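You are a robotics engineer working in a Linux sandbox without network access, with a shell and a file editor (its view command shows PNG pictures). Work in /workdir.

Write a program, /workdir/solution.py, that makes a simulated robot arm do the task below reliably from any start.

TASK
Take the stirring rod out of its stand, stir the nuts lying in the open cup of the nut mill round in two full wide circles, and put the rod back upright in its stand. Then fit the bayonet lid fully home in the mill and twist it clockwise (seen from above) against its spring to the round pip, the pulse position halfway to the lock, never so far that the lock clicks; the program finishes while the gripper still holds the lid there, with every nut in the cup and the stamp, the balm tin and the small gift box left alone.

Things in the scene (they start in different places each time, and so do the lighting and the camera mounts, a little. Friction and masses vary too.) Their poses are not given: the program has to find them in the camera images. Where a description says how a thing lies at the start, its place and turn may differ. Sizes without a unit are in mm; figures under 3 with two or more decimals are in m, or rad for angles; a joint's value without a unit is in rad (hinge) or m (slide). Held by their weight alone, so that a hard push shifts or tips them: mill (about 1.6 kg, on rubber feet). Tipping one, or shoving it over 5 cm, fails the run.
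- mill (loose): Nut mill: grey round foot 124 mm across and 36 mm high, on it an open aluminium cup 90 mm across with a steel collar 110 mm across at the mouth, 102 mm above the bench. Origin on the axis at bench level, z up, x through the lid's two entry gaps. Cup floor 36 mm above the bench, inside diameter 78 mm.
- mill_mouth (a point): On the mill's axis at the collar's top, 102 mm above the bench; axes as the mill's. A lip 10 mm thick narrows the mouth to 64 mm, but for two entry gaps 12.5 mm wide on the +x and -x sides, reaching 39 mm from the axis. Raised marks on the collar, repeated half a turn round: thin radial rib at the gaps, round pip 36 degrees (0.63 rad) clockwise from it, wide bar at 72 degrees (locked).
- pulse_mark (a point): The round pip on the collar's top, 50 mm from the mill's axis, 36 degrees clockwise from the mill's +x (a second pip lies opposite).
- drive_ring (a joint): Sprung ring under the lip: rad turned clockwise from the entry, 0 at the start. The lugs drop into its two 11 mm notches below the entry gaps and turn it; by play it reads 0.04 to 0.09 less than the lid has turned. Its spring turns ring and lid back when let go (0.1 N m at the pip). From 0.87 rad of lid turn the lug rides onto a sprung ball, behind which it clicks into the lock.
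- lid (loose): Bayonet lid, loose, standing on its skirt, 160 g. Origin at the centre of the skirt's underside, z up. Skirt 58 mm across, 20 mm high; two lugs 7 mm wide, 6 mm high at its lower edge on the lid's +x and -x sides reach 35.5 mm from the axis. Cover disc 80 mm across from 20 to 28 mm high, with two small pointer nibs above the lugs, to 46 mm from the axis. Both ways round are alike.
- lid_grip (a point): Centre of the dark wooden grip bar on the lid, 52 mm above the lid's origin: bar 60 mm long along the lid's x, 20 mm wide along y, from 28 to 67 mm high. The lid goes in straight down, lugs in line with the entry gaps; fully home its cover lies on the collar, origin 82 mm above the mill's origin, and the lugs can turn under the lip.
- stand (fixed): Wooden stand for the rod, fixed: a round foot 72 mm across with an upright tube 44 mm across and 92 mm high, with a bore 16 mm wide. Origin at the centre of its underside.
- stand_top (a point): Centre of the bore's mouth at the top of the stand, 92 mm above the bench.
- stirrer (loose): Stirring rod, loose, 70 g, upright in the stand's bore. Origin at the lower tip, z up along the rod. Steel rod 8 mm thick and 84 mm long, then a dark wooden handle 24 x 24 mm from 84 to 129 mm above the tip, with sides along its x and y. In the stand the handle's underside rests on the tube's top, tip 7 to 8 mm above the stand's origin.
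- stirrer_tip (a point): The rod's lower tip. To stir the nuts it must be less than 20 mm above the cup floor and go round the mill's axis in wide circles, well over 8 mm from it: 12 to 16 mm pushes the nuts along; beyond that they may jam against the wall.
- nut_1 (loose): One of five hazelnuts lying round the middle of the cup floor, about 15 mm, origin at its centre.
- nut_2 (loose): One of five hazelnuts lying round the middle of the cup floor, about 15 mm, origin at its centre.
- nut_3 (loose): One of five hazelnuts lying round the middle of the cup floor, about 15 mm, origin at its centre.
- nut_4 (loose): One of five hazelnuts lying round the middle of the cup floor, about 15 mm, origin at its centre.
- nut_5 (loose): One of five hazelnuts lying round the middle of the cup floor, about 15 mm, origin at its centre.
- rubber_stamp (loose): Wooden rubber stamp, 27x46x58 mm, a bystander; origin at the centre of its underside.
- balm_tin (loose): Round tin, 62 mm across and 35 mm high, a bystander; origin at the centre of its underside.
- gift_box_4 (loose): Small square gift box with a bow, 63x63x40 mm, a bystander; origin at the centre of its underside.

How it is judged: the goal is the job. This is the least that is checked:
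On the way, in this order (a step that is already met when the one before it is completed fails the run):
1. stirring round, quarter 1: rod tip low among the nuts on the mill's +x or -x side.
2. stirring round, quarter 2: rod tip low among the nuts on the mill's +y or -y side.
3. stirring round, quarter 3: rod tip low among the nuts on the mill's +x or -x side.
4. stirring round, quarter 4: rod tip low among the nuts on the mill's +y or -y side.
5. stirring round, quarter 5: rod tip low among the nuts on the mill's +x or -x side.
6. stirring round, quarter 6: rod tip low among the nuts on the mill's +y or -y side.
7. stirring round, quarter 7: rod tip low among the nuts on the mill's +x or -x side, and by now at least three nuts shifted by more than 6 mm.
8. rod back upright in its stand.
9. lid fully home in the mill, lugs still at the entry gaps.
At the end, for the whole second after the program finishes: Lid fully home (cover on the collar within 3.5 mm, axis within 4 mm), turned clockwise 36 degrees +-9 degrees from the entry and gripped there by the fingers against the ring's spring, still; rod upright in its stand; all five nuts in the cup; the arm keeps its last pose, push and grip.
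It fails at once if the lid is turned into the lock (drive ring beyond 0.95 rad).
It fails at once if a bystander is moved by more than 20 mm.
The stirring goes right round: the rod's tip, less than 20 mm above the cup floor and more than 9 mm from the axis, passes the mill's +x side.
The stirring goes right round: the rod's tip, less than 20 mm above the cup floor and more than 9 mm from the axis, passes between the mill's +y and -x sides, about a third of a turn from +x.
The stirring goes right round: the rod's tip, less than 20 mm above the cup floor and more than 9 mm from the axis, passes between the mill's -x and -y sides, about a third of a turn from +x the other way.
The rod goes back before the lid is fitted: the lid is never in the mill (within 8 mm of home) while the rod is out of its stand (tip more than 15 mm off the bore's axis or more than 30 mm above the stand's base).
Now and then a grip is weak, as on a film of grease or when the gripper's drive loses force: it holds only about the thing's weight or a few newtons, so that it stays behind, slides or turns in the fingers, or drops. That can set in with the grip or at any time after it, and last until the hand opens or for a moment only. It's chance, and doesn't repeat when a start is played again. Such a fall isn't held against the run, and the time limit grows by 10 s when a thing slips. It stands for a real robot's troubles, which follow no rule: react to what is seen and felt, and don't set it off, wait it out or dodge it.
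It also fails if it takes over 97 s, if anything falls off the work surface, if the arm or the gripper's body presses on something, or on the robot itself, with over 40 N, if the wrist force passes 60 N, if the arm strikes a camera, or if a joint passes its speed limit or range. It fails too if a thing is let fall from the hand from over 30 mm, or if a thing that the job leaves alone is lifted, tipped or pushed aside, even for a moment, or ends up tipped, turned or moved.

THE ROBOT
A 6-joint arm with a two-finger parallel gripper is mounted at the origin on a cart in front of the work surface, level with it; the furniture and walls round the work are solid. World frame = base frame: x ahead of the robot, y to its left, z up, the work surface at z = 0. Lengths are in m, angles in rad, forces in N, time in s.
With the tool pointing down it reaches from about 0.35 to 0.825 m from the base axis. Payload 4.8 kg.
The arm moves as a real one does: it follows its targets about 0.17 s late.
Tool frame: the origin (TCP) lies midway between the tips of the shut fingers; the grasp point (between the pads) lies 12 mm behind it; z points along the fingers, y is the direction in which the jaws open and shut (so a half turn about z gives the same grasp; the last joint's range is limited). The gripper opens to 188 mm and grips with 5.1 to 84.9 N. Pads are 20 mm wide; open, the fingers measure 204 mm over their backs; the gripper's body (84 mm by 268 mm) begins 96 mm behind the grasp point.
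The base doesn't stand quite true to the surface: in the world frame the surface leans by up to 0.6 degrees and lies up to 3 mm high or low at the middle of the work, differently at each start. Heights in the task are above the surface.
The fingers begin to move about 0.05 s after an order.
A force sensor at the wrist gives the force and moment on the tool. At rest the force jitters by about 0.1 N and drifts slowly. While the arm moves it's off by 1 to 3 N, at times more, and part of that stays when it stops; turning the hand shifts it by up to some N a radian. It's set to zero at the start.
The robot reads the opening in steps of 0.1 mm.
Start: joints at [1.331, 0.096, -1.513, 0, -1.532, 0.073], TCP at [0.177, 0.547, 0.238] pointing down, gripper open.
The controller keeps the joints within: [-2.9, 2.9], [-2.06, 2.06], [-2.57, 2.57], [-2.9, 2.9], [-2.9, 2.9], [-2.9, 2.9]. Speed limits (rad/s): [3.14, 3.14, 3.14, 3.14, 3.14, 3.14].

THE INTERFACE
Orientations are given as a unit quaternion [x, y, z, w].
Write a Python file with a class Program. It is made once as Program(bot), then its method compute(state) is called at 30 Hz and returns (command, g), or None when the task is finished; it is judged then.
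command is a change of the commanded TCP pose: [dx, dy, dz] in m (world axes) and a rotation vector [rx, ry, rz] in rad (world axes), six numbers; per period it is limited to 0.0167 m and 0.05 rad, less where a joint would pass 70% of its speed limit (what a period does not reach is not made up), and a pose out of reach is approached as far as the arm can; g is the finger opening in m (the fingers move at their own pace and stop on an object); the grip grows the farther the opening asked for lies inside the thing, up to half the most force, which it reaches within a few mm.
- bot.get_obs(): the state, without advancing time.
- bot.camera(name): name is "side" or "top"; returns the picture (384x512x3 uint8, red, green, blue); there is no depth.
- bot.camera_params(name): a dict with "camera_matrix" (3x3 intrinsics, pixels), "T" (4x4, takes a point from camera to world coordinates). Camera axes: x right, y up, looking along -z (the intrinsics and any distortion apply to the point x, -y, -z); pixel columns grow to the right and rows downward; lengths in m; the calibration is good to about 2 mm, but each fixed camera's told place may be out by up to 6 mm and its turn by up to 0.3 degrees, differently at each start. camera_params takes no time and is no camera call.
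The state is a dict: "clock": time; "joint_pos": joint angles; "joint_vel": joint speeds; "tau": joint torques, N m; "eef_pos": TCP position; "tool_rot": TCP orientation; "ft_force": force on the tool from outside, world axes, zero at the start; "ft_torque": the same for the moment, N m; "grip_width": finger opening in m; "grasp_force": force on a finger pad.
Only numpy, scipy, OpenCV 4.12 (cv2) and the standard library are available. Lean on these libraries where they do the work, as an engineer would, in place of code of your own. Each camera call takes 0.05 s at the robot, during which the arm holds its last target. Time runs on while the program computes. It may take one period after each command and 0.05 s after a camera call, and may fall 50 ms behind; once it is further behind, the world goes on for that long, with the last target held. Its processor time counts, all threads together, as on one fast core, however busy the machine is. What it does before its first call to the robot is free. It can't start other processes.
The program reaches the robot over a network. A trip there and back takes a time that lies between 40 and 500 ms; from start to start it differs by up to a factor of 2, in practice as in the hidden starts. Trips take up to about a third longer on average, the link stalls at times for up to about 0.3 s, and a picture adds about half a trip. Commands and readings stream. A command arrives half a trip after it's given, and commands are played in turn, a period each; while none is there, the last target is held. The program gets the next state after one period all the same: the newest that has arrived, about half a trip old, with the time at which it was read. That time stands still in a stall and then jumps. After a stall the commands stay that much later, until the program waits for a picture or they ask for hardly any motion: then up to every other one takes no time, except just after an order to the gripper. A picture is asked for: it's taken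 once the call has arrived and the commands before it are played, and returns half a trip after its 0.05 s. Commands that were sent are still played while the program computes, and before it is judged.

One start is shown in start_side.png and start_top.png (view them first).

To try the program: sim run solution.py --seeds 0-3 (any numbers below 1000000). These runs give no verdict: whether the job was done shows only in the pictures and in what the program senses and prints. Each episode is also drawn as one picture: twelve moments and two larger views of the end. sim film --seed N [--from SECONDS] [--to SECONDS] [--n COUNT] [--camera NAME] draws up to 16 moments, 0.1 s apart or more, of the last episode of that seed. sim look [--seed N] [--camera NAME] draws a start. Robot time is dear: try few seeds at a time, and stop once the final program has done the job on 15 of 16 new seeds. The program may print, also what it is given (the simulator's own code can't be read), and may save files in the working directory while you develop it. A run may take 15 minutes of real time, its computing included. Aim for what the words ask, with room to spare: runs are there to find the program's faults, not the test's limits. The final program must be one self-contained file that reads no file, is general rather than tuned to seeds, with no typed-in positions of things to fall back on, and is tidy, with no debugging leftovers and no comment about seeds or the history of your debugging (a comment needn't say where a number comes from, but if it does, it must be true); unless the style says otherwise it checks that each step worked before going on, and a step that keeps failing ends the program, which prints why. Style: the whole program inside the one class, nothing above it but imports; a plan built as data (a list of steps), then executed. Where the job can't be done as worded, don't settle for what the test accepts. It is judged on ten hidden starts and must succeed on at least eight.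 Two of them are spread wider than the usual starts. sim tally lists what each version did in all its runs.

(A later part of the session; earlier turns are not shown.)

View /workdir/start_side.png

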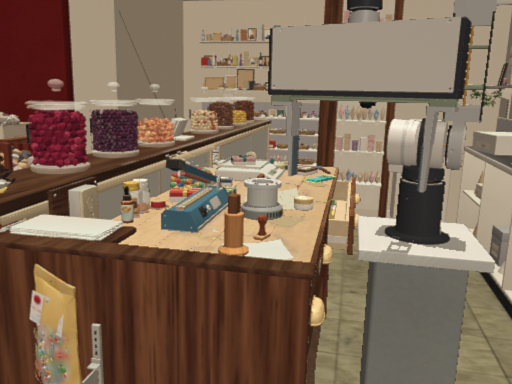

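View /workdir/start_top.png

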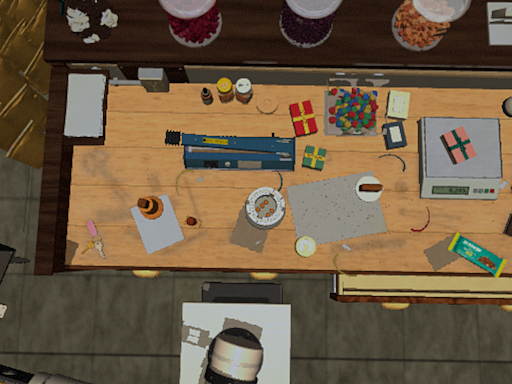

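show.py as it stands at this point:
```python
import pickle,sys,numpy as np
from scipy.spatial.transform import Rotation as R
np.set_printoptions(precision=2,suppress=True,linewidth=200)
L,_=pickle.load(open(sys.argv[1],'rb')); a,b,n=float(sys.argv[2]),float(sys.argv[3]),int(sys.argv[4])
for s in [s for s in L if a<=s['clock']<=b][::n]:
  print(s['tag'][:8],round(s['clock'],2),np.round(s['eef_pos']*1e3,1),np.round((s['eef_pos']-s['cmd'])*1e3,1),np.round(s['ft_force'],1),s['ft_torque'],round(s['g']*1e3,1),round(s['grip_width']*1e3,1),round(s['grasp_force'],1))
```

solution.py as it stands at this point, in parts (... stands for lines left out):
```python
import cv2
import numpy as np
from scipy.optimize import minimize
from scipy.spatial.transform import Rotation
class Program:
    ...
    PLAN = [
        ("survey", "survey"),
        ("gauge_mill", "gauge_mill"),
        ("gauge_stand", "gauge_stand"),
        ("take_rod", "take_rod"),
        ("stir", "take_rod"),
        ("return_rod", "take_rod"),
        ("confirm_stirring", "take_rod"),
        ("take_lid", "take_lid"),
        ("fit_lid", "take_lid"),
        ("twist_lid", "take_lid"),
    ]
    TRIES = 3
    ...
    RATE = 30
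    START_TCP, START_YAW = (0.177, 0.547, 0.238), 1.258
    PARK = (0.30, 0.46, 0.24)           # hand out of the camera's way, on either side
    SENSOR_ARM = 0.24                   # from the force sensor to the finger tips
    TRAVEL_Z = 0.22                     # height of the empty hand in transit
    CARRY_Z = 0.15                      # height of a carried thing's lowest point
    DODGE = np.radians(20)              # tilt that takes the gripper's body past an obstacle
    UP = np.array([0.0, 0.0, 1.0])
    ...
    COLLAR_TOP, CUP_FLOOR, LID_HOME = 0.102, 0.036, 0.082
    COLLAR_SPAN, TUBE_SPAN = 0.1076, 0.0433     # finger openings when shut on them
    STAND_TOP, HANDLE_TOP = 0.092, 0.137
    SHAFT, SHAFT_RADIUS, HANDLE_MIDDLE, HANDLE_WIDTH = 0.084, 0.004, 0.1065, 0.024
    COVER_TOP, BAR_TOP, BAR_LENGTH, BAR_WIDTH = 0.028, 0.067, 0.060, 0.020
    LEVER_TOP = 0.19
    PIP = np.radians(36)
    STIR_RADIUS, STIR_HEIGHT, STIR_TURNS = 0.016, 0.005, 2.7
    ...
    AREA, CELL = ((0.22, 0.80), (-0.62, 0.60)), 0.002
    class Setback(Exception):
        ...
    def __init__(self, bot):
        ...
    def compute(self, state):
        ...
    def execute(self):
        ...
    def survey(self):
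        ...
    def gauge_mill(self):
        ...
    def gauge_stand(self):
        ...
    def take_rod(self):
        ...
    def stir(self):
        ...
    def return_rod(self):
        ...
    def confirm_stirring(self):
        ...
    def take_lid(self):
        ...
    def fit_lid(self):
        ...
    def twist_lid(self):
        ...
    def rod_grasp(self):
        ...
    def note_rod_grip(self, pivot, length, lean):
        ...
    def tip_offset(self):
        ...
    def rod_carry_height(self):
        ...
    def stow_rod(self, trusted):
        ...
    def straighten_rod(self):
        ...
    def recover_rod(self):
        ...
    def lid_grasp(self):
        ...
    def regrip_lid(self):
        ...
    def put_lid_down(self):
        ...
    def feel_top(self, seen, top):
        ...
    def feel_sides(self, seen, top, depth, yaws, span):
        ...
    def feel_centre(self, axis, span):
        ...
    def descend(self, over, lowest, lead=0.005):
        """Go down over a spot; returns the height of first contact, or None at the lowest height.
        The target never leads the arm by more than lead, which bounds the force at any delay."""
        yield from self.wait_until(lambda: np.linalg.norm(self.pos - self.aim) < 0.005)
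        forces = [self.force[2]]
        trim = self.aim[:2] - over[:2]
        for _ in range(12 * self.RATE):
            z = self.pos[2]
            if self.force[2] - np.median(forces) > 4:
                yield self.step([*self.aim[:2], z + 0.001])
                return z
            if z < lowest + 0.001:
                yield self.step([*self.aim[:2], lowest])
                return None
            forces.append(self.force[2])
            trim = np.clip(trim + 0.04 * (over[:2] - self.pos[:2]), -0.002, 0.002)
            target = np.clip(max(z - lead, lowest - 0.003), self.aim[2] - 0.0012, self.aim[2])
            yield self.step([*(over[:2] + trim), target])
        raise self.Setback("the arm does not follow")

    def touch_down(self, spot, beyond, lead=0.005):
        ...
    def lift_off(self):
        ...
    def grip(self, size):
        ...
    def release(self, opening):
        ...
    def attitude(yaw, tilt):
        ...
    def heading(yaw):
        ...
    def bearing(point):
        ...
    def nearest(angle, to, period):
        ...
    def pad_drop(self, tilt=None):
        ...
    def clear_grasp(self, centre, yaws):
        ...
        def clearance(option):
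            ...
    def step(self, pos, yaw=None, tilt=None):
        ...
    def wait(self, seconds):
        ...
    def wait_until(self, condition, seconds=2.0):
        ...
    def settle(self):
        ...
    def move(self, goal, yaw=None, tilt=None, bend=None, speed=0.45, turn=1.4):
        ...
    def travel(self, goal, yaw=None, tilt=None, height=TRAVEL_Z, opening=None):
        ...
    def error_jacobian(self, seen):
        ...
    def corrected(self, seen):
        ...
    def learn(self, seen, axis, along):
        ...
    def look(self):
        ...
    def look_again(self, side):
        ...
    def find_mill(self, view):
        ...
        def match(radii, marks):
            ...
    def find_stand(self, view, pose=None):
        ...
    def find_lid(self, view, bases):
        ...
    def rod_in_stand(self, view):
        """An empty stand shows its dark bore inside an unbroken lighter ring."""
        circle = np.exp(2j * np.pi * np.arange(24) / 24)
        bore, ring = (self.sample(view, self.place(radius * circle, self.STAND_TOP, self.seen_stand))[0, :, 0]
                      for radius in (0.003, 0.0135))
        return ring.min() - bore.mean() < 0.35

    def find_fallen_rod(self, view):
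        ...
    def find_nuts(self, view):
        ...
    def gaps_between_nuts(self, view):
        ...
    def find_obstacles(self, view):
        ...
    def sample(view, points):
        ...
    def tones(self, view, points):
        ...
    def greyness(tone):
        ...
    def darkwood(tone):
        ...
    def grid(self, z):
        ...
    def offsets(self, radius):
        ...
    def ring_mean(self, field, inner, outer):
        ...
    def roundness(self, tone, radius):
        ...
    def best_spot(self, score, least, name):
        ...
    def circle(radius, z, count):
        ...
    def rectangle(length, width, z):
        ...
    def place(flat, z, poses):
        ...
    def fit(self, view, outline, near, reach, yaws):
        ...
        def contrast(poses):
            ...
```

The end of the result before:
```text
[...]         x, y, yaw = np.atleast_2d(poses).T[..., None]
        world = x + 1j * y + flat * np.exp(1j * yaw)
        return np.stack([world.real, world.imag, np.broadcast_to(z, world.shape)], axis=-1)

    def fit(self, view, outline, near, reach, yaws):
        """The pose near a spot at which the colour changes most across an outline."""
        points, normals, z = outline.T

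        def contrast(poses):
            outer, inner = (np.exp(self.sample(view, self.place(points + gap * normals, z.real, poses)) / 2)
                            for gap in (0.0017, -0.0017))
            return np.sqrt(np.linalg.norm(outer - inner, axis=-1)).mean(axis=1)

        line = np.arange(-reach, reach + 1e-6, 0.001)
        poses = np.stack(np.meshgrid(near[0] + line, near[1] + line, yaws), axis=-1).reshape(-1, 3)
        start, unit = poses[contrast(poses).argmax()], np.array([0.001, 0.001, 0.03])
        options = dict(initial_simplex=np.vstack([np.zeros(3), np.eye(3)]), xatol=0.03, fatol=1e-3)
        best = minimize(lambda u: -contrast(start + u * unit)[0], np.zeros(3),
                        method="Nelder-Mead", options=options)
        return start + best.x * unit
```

```bash
cd /workdir && sed -i 's/return ring.min() - bore.mean() < 0.35/return ring.min() - bore.mean() < 0.7/' solution.py && grep -n "ring.min" solution.py; python3 -m pyflakes solution.py 2>&1 | head; for c in $(grep -oE '\b[A-Z][A-Z_]{2,}\b' solution.py | sort -u); do n=$(grep -c "\b$c\b" solution.py); [ $n -lt 2 ] && echo unused $c; done; cat solution.py devtail.py > dev.py; sim run dev.py --seeds 154,170
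```

```text
697:        return ring.min() - bore.mean() < 0.7
unused BORDER_REPLICATE
unused INTER_LINEAR
seed 154: ran (59.39 s, 0.34 s of it while the program computed)
  peaks (forces smoothed over 0.04 s; joint_speed as a share of its limit): {'wrist_N': 16.49, 'joint_speed': 0.44}
  printed:
    0.0:survey 0.0:gauge_mill [dz -0.4] data/log_1799218245032103338.pkl 11.6:gauge_stand [dz 3.0] 
      dmill [ 6.8383 -1.8525] -0.4 dstand [ 7.526  -1.6822] -0.8 at [0.4581 0.0472] [0.5432 0.2469] [ 0.472  -0.3913  0.9838]
    20.8:take_rod 21.4:stir [dz 2.6] 35.1:return_rod [dz 2.8] 41.8:confirm_stirring 45.8:take_lid w 0.02 48.5:fit_lid [dz 2.2] 55.7:twist_lid 
      end [-1.6222  1.8016 10.9216] [0.7341 0.0203 0.1556] [-0.002   0.0004 -0.0017]
    Done: the lid is held at the pip.
    WEAK stir 22.4667 22.5 2 6.5
    peak return_rod 40.875 [-0.7729  4.3526 17.1391] qmax [1.3313 0.399  2.0318 0.3193 1.7343 1.5383]
seed 170: ran (60.53 s, 0.34 s of it while the program computed)
  peaks (forces smoothed over 0.04 s; joint_speed as a share of its limit): {'wrist_N': 34.87, 'joint_speed': 0.58}
  printed:
    0.0:survey 0.0:gauge_mill [dz -0.0] data/log_1799218245236027594.pkl 12.1:gauge_stand [dz 0.2] 
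      dmill [ 0.2446 -5.0986] -0.0 dstand [ 1.5186 -4.3801] 0.2 at [ 0.4366 -0.1172] [ 0.342  -0.2975] [0.4489 0.2267 1.5898]
    22.6:take_rod 23.3:stir [dz 0.4] 37.0:return_rod [dz -0.1] 45.2:confirm_stirring 47.5:take_lid w 0.06 50.0:fit_lid [dz 0.4] 56.6:twist_lid 
      end [-0.0346 -1.2503 11.1283] [-0.2858  0.0491  0.1702] [ 0.0011  0.0016 -0.0016]
    Done: the lid is held at the pip.
    peak return_rod 44.0833 [-5.6182  5.2847 28.1993] qmax [1.3312 0.4646 2.0473 0.0047 1.5811 2.0674]
seed 154 drawn, picture: /workdir/pics/film_49_154.png
seed 170 drawn, picture: /workdir/pics/film_49_170.png
2 run
```

```bash
cd /workdir && python3 show.py data/log_1799218245236027594.pkl 43.2 45.3 2
```

View /workdir/pics/film_49_170.png

```text
return_r 43.22 [ 341.5 -297.2  117. ] [-0.4 -0.2 10. ] [-0.3 -0.8 -0.5] [0.03 0.   0.  ] 16.0 23.9 41.9
return_r 43.29 [ 341.6 -297.1  114.9] [-0.2 -0.1 10. ] [ 0.2 -0.9 -0.7] [ 0.01  0.   -0.01] 16.0 23.9 41.9
return_r 43.36 [ 341.7 -297.   113.2] [-0.1  0.  10. ] [ 0.  -0.3 -0.1] [ 0.04  0.01 -0.01] 16.0 23.9 41.9
return_r 43.43 [ 341.8 -297.   111.1] [ 0.   0.1 10. ] [ 0.5 -0.2 -0.2] [0.04 0.01 0.  ] 16.0 23.9 41.9
return_r 43.44 [ 341.8 -296.9  110.9] [ 0.   0.1 10. ] [ 0.2 -0.4 -0.6] [0.03 0.   0.  ] 16.0 23.9 41.9
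return_r 43.56 [ 341.8 -296.9  107.3] [0.1 0.2 7.7] [ 0.3 -0.4 -0.8] [ 0.03  0.01 -0.  ] 16.0 23.9 41.9
return_r 43.62 [ 341.8 -296.9  105.4] [0.1 0.3 8.1] [ 0.2 -0.2 -1.2] [ 0.    0.01 -0.01] 16.0 23.9 41.9
return_r 43.69 [ 341.8 -296.8  103.9] [0.1 0.3 9. ] [-0.4  0.1 -0.7] [0.   0.01 0.  ] 16.0 23.9 41.9
return_r 43.76 [ 341.8 -296.8  102.6] [ 0.1  0.3 10. ] [-0.1 -0.3 -0.7] [ 0.02 -0.    0.  ] 16.0 23.9 41.9
return_r 43.82 [ 341.9 -296.9  101.6] [ 0.2  0.3 10. ] [-0.3  0.3 -0.6] [ 0.01 -0.01  0.01] 16.0 23.9 41.9
return_r 43.88 [ 341.9 -296.9  100. ] [ 0.3  0.3 10. ] [-0.2 -0.5 -0.7] [0.01 0.01 0.01] 16.0 23.9 41.9
return_r 43.96 [ 341.9 -296.9   98.9] [ 0.3  0.3 -1. ] [-1.2  1.5  9.8] [ 0.53  0.33 -0.02] 16.0 23.9 41.9
return_r 44.02 [ 341.9 -296.9   98.8] [ 0.3  0.3 -1.1] [-4.2  3.7 21.7] [ 1.01  1.05 -0.01] 42.0 23.9 42.0
return_r 44.08 [ 341.9 -296.9   98.8] [ 0.3  0.3 -1.1] [-5.3  5.1 27.4] [ 1.37  1.38 -0.01] 42.0 23.9 42.0
return_r 44.08 [ 341.9 -296.9   98.8] [ 0.3  0.3 -1.2] [-5.6  5.3 28.2] [ 1.42  1.44 -0.01] 42.0 23.9 42.0
return_r 44.23 [ 344.9 -298.1   95.5] [ 3.3 -0.9 -4.4] [ 5.7 -0.5 -6. ] [ 0.03 -0.59 -0.  ] 42.0 27.8 0.0
return_r 44.29 [ 342.1 -296.6   97. ] [ 0.6  0.7 -2.9] [-4.3  2.9  7.4] [ 0.35  0.38 -0.  ] 42.0 37.9 0.0
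return_r 44.36 [ 343.2 -297.1   95.5] [ 1.7  0.1 -5.1] [-0.2  0.4 -2.6] [0.06 0.01 0.01] 42.0 41.0 0.0
return_r 44.42 [ 341.8 -296.2   96.4] [ 0.2  1.  -8.7] [-0.6 -0.4  0.5] [ 0.01 -0.01  0.01] 42.0 41.7 0.0
return_r 44.49 [ 340.3 -295.2   96.6] [ -1.3   2.  -16.8] [-1.  -0.5  1.4] [0.02 0.03 0.01] 42.0 41.9 0.0
return_r 44.56 [ 339.8 -294.8   96.8] [ -1.8   2.4 -27.8] [-0.6 -0.2 -0.1] [ 0.05  0.01 -0.  ] 42.0 42.0 0.0
return_r 44.62 [ 340.2 -295.1   97.5] [ -1.4   2.1 -40.4] [-0.1 -0.6  0.4] [ 0.03 -0.02  0.01] 42.0 42.0 0.0
return_r 44.68 [ 340.7 -295.4   98.4] [ -0.9   1.8 -54. ] [ 0.1 -0.8  0. ] [ 0.02 -0.02  0.  ] 42.0 42.0 0.0
return_r 44.77 [ 340.8 -295.8  101.8] [ -0.8   1.4 -65.7] [-0.1 -0.5 -0.4] [ 0.02  0.01 -0.01] 42.0 42.0 0.0
return_r 44.83 [ 340.8 -296.1  106.7] [ -0.8   1.1 -75.3] [-0.  -0.1 -0.7] [ 0.01  0.01 -0.01] 42.0 42.0 0.0
return_r 44.88 [ 341.  -296.5  113.9] [ -0.6   0.7 -81.4] [-0.  -0.3  0.3] [ 0.02 -0.01 -0.  ] 42.0 42.0 0.0
return_r 44.95 [ 341.2 -296.9  124.6] [ -0.3   0.3 -81.9] [ 1.9 -0.3  0. ] [ 0.01  0.01 -0.  ] 42.0 42.0 0.0
return_r 45.02 [ 341.5 -297.2  137.2] [ -0.1   0.1 -77.6] [-0.1 -0.  -0.9] [ 0.02  0.01 -0.  ] 42.0 42.0 0.0
return_r 45.09 [ 341.6 -297.4  152.7] [  0.   -0.1 -66.7] [ 0.5 -1.3 -0.1] [ 0.02  0.   -0.02] 42.0 42.0 0.0
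confirm_ 45.16 [ 341.7 -297.5  167.1] [  0.1  -0.6 -52.9] [-0.7 -0.9 -0.4] [ 0.01 -0.    0.  ] 78.0 42.0 0.0
confirm_ 45.22 [ 341.8 -297.6  179.4] [ -0.4  -3.3 -40.6] [-1.2  0.3  0.8] [ 0.03 -0.    0.01] 78.0 42.0 0.0
confirm_ 45.27 [ 341.9 -297.6  189.3] [ -1.4  -8.5 -30.7] [-0.9  0.4  1.2] [ 0.01 -0.   -0.  ] 78.0 42.0 0.0
```

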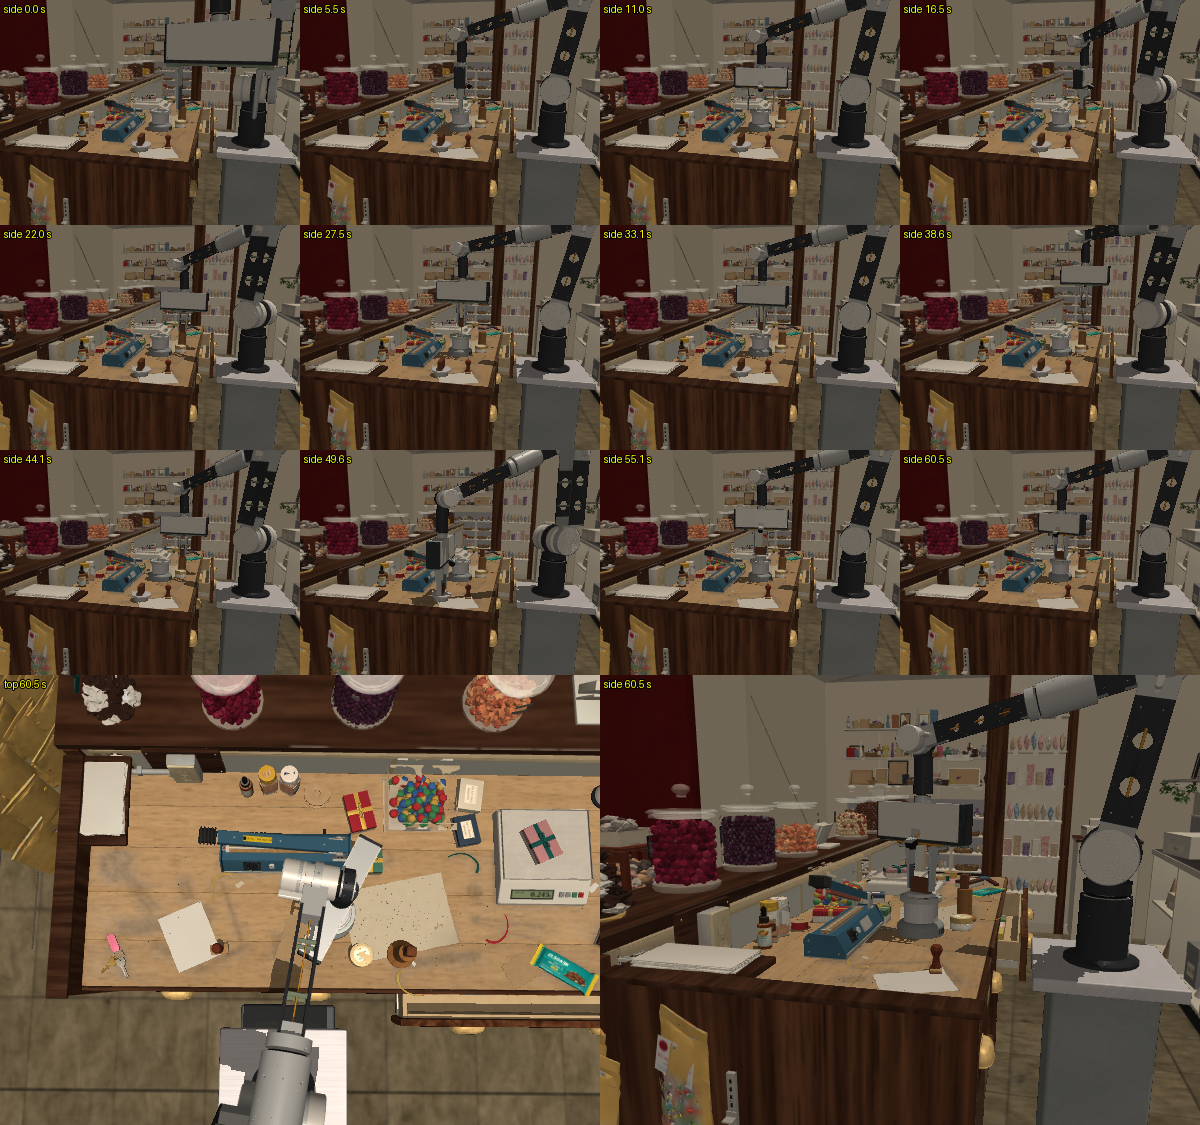

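```bash
cd /workdir && python3 - <<'E'
s=open('solution.py').read()
old="""            target = np.clip(max(z - lead, lowest - 0.003), self.aim[2] - 0.0012, self.aim[2])
"""
new="""            deepest = max(z - lead, min(z, over[2]) - 0.006, lowest - 0.003)
            target = np.clip(deepest, self.aim[2] - 0.0012, self.aim[2])
"""
assert old in s
open('solution.py','w').write(s.replace(old,new))
E
sim run solution.py --seeds 200-203
```

```text
seed 200: ran (55.39 s, 0.33 s of it while the program computed)
  peaks (forces smoothed over 0.04 s; joint_speed as a share of its limit): {'wrist_N': 15.51, 'joint_speed': 0.52}
  printed:
    Done: the lid is held at the pip.
seed 201: ran (62.35 s, 0.33 s of it while the program computed)
  peaks (forces smoothed over 0.04 s; joint_speed as a share of its limit): {'wrist_N': 17.18, 'joint_speed': 0.44}
  printed:
    Done: the lid is held at the pip.
seed 202: ran (62.5 s, 0.33 s of it while the program computed)
  peaks (forces smoothed over 0.04 s; joint_speed as a share of its limit): {'wrist_N': 17.5, 'joint_speed': 0.6}
  printed:
    Done: the lid is held at the pip.
seed 203: ran (72.67 s, 0.6 s of it while the program computed)
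  peaks (forces smoothed over 0.04 s; joint_speed as a share of its limit): {'wrist_N': 16.67, 'joint_speed': 0.57}
  printed:
    51.3 s, fit_lid: the thing slipped out of the fingers
    Done: the lid is held at the pip.
seed 200 drawn, picture: /workdir/pics/film_53_200.png
seed 201 drawn, picture: /workdir/pics/film_53_201.png
seed 202 drawn, picture: /workdir/pics/film_53_202.png
seed 203 drawn, picture: /workdir/pics/film_53_203.png
4 run
```

View /workdir/pics/film_53_203.png

```bash
cd /workdir && sim run solution.py --seeds 204-207
```

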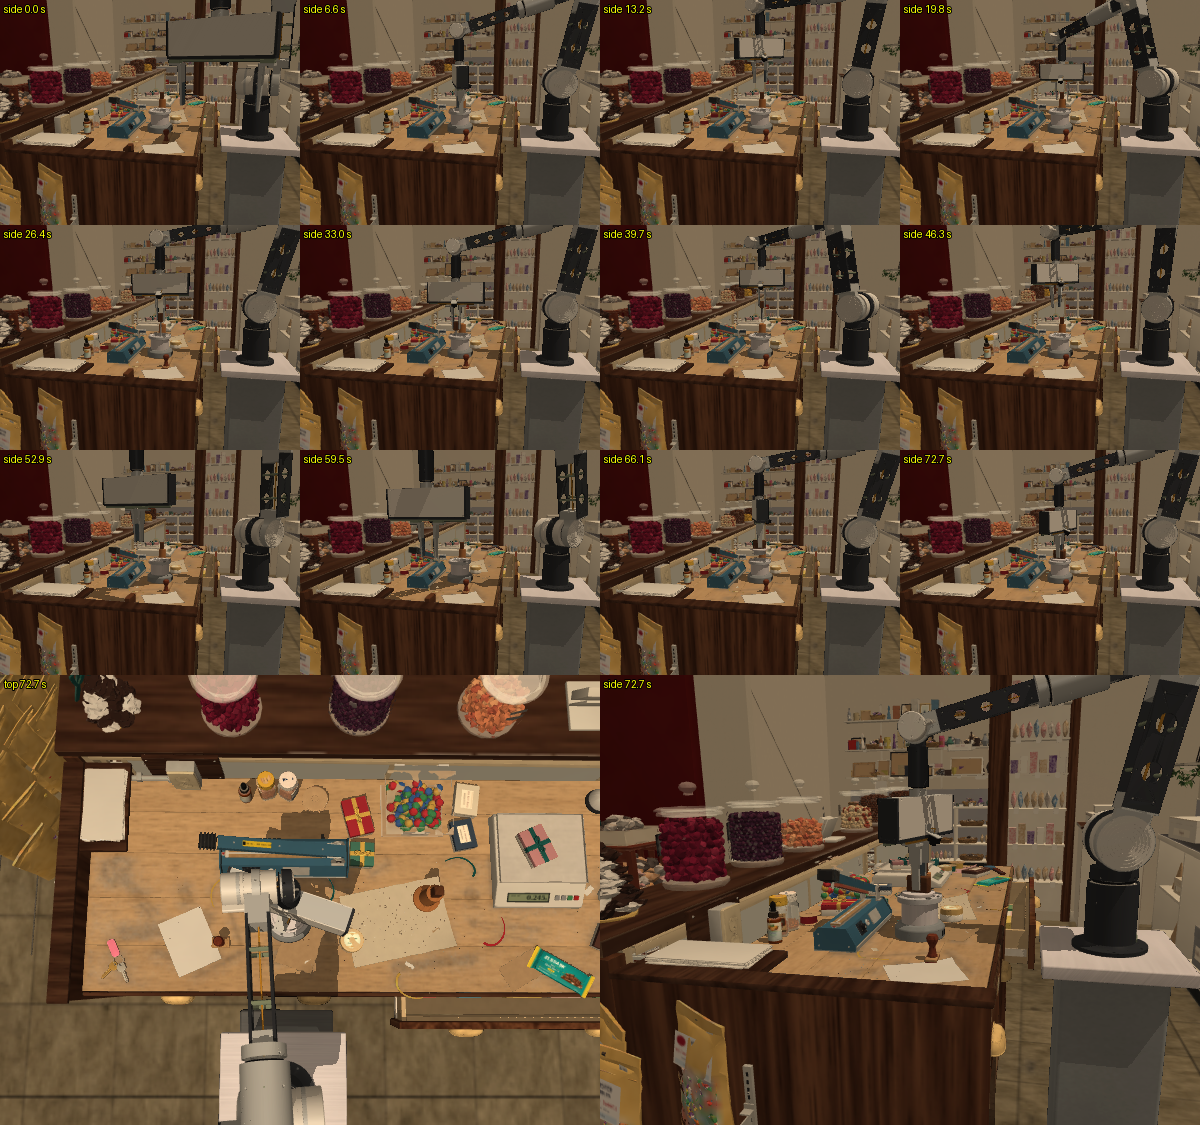

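```text
seed 204: ran (58.59 s, 0.33 s of it while the program computed)
  peaks (forces smoothed over 0.04 s; joint_speed as a share of its limit): {'wrist_N': 18.47, 'joint_speed': 0.6}
  printed:
    Done: the lid is held at the pip.
seed 205: ran (60.79 s, 0.34 s of it while the program computed)
  peaks (forces smoothed over 0.04 s; joint_speed as a share of its limit): {'wrist_N': 14.38, 'joint_speed': 0.57}
  printed:
    Done: the lid is held at the pip.
seed 206: ran (55.47 s, 0.31 s of it while the program computed)
  peaks (forces smoothed over 0.04 s; joint_speed as a share of its limit): {'wrist_N': 15.75, 'joint_speed': 0.56}
  printed:
    Done: the lid is held at the pip.
seed 207: ran (59.52 s, 0.33 s of it while the program computed)
  peaks (forces smoothed over 0.04 s; joint_speed as a share of its limit): {'wrist_N': 17.82, 'joint_speed': 0.44}
  printed:
    Done: the lid is held at the pip.
seed 204 drawn, picture: /workdir/pics/film_57_204.png
seed 205 drawn, picture: /workdir/pics/film_57_205.png
seed 206 drawn, picture: /workdir/pics/film_57_206.png
seed 207 drawn, picture: /workdir/pics/film_57_207.png
4 run
```

```bash
cd /workdir && sim run solution.py --seeds 208-211
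```

```text
seed 208: ran (58.33 s, 0.33 s of it while the program computed)
  peaks (forces smoothed over 0.04 s; joint_speed as a share of its limit): {'wrist_N': 14.35, 'joint_speed': 0.44}
  printed:
    Done: the lid is held at the pip.
seed 209: ran (60.58 s, 0.3 s of it while the program computed)
  peaks (forces smoothed over 0.04 s; joint_speed as a share of its limit): {'wrist_N': 18.12, 'joint_speed': 0.48}
  printed:
    Done: the lid is held at the pip.
seed 210: ran (60.7 s, 0.31 s of it while the program computed)
  peaks (forces smoothed over 0.04 s; joint_speed as a share of its limit): {'wrist_N': 17.74, 'joint_speed': 0.55}
  printed:
    Done: the lid is held at the pip.
seed 211: ran (56.08 s, 0.33 s of it while the program computed)
  peaks (forces smoothed over 0.04 s; joint_speed as a share of its limit): {'wrist_N': 14.15, 'joint_speed': 0.59}
  printed:
    Done: the lid is held at the pip.
seed 208 drawn, picture: /workdir/pics/film_61_208.png
seed 209 drawn, picture: /workdir/pics/film_61_209.png
seed 210 drawn, picture: /workdir/pics/film_61_210.png
seed 211 drawn, picture: /workdir/pics/film_61_211.png
4 run
```

```bash
cd /workdir && sim run solution.py --seeds 212-215; sim tally | tail -40
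```

```text
seed 212: ran (57.38 s, 0.33 s of it while the program computed)
  peaks (forces smoothed over 0.04 s; joint_speed as a share of its limit): {'wrist_N': 17.55, 'joint_speed': 0.59}
  printed:
    Done: the lid is held at the pip.
seed 213: ran (54.94 s, 0.33 s of it while the program computed)
  peaks (forces smoothed over 0.04 s; joint_speed as a share of its limit): {'wrist_N': 15.51, 'joint_speed': 0.56}
  printed:
    Done: the lid is held at the pip.
seed 214: ran (57.84 s, 0.34 s of it while the program computed)
  peaks (forces smoothed over 0.04 s; joint_speed as a share of its limit): {'wrist_N': 13.85, 'joint_speed': 0.58}
  printed:
    Done: the lid is held at the pip.
seed 215: ran (57.91 s, 0.34 s of it while the program computed)
  peaks (forces smoothed over 0.04 s; joint_speed as a share of its limit): {'wrist_N': 16.86, 'joint_speed': 0.47}
  printed:
    Done: the lid is held at the pip.
seed 212 drawn, picture: /workdir/pics/film_65_212.png
seed 213 drawn, picture: /workdir/pics/film_65_213.png
seed 214 drawn, picture: /workdir/pics/film_65_214.png
seed 215 drawn, picture: /workdir/pics/film_65_215.png
4 run
versions 1-7: 30 runs
version 8, devi.py: 1 runs, on seeds 4; peak wrist force 14 N, highest fall 1 mm, largest shift of a thing to be left alone 0 mm
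version 9, devi.py: 1 runs, on seeds 5; peak wrist force 16 N, highest fall 127 mm, largest shift of a thing to be left alone 0 mm
version 10, devi.py: 1 runs, on seeds 4; peak wrist force 22 N, highest fall 2 mm, largest shift of a thing to be left alone 0 mm
version 11, devi.py: 1 runs, on seeds 9; peak wrist force 30 N, highest fall 78 mm, largest shift of a thing to be left alone 0 mm
version 12, d1.py: 2 runs, on seeds 10,12; peak wrist force 27 N, highest fall 113 mm, largest shift of a thing to be left alone 0 mm
version 13, d2.py: 2 runs, on seeds 11,13; peak wrist force 31 N, highest fall 27 mm, largest shift of a thing to be left alone 0 mm
version 14, dev.py: 2 runs, on seeds 129,132; peak wrist force 45 N, highest fall 0 mm, largest shift of a thing to be left alone 0 mm
version 15, d1.py: 1 runs, on seeds 0; peak wrist force 16 N, highest fall 0 mm, largest shift of a thing to be left alone 0 mm
version 16, dev.py: 4 runs, on seeds 129,132,154,170; peak wrist force 58 N, highest fall 739 mm, largest shift of a thing to be left alone 1136 mm
version 17, dev.py: 2 runs, on seeds 129,132; peak wrist force 24 N, highest fall 7 mm, largest shift of a thing to be left alone 0 mm
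version 18, dev.py: 2 runs, on seeds 154,170; peak wrist force 35 N, highest fall 0 mm, largest shift of a thing to be left alone 0 mm
version 19, solution.py as it stands: 16 runs, on seeds 200-215; peak wrist force 18 N, highest fall 4 mm, largest shift of a thing to be left alone 0 mm
```

```bash
cd /workdir && python3 - <<'E'
import cv2,glob,numpy as np
S=[];T=[]
for s in range(200,216):
    im=cv2.imread(sorted(glob.glob(f'pics/film_*_{s}.png'))[-1])
    a=cv2.resize(im[820:1000,830:1030],None,fx=1.75,fy=1.75,interpolation=cv2.INTER_CUBIC)
    b=im[810:1010,130:480].copy()
    for x,L in((a,S),(b,T)):
        cv2.putText(x,str(s),(4,18),0,0.6,(0,255,255),2);L.append(x)
for n,L in(('side',S),('top',T)):
    cv2.imwrite(f'ends_{n}.png',np.vstack([np.hstack(L[i:i+4]) for i in range(0,16,4)]))
E
```

View /workdir/ends_side.png

View /workdir/ends_top.png

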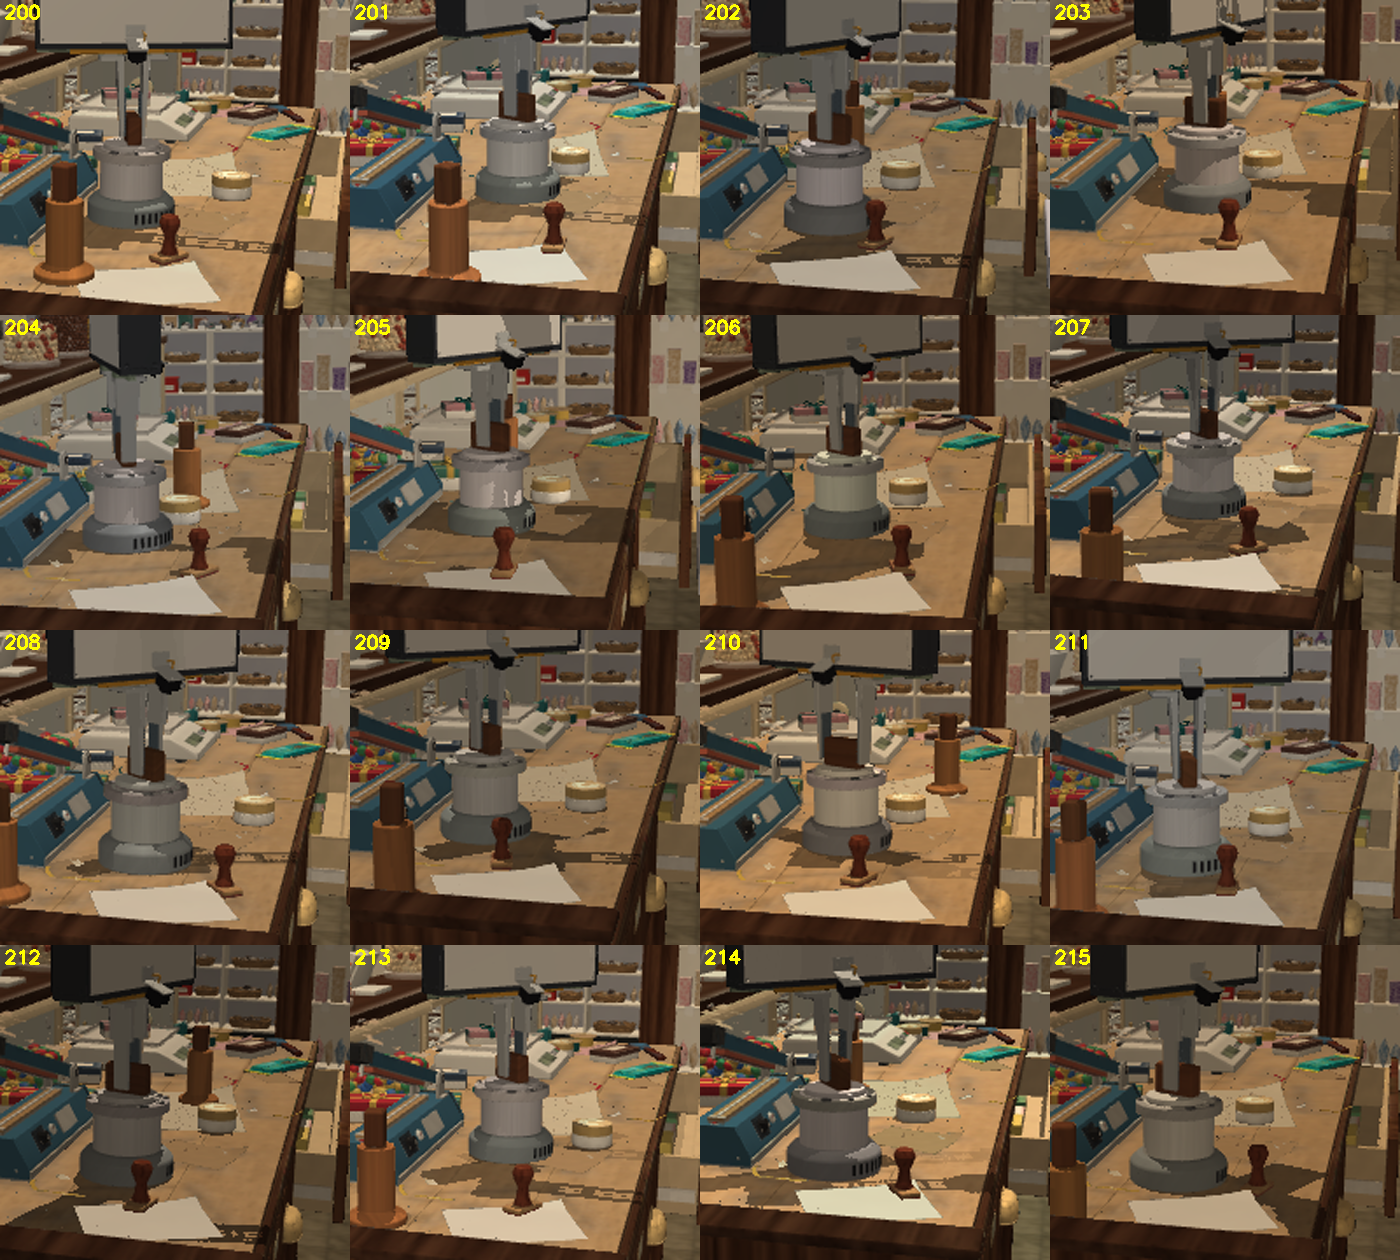

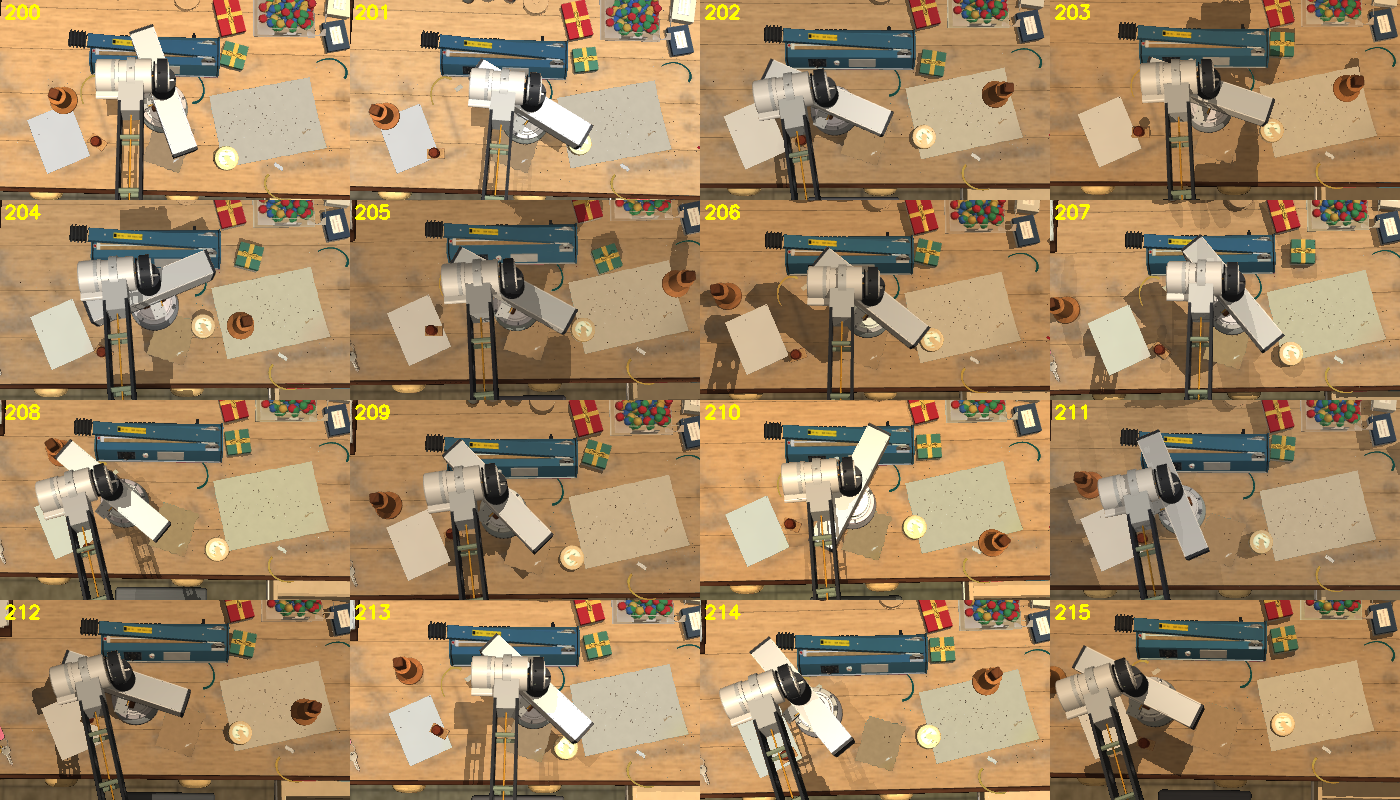

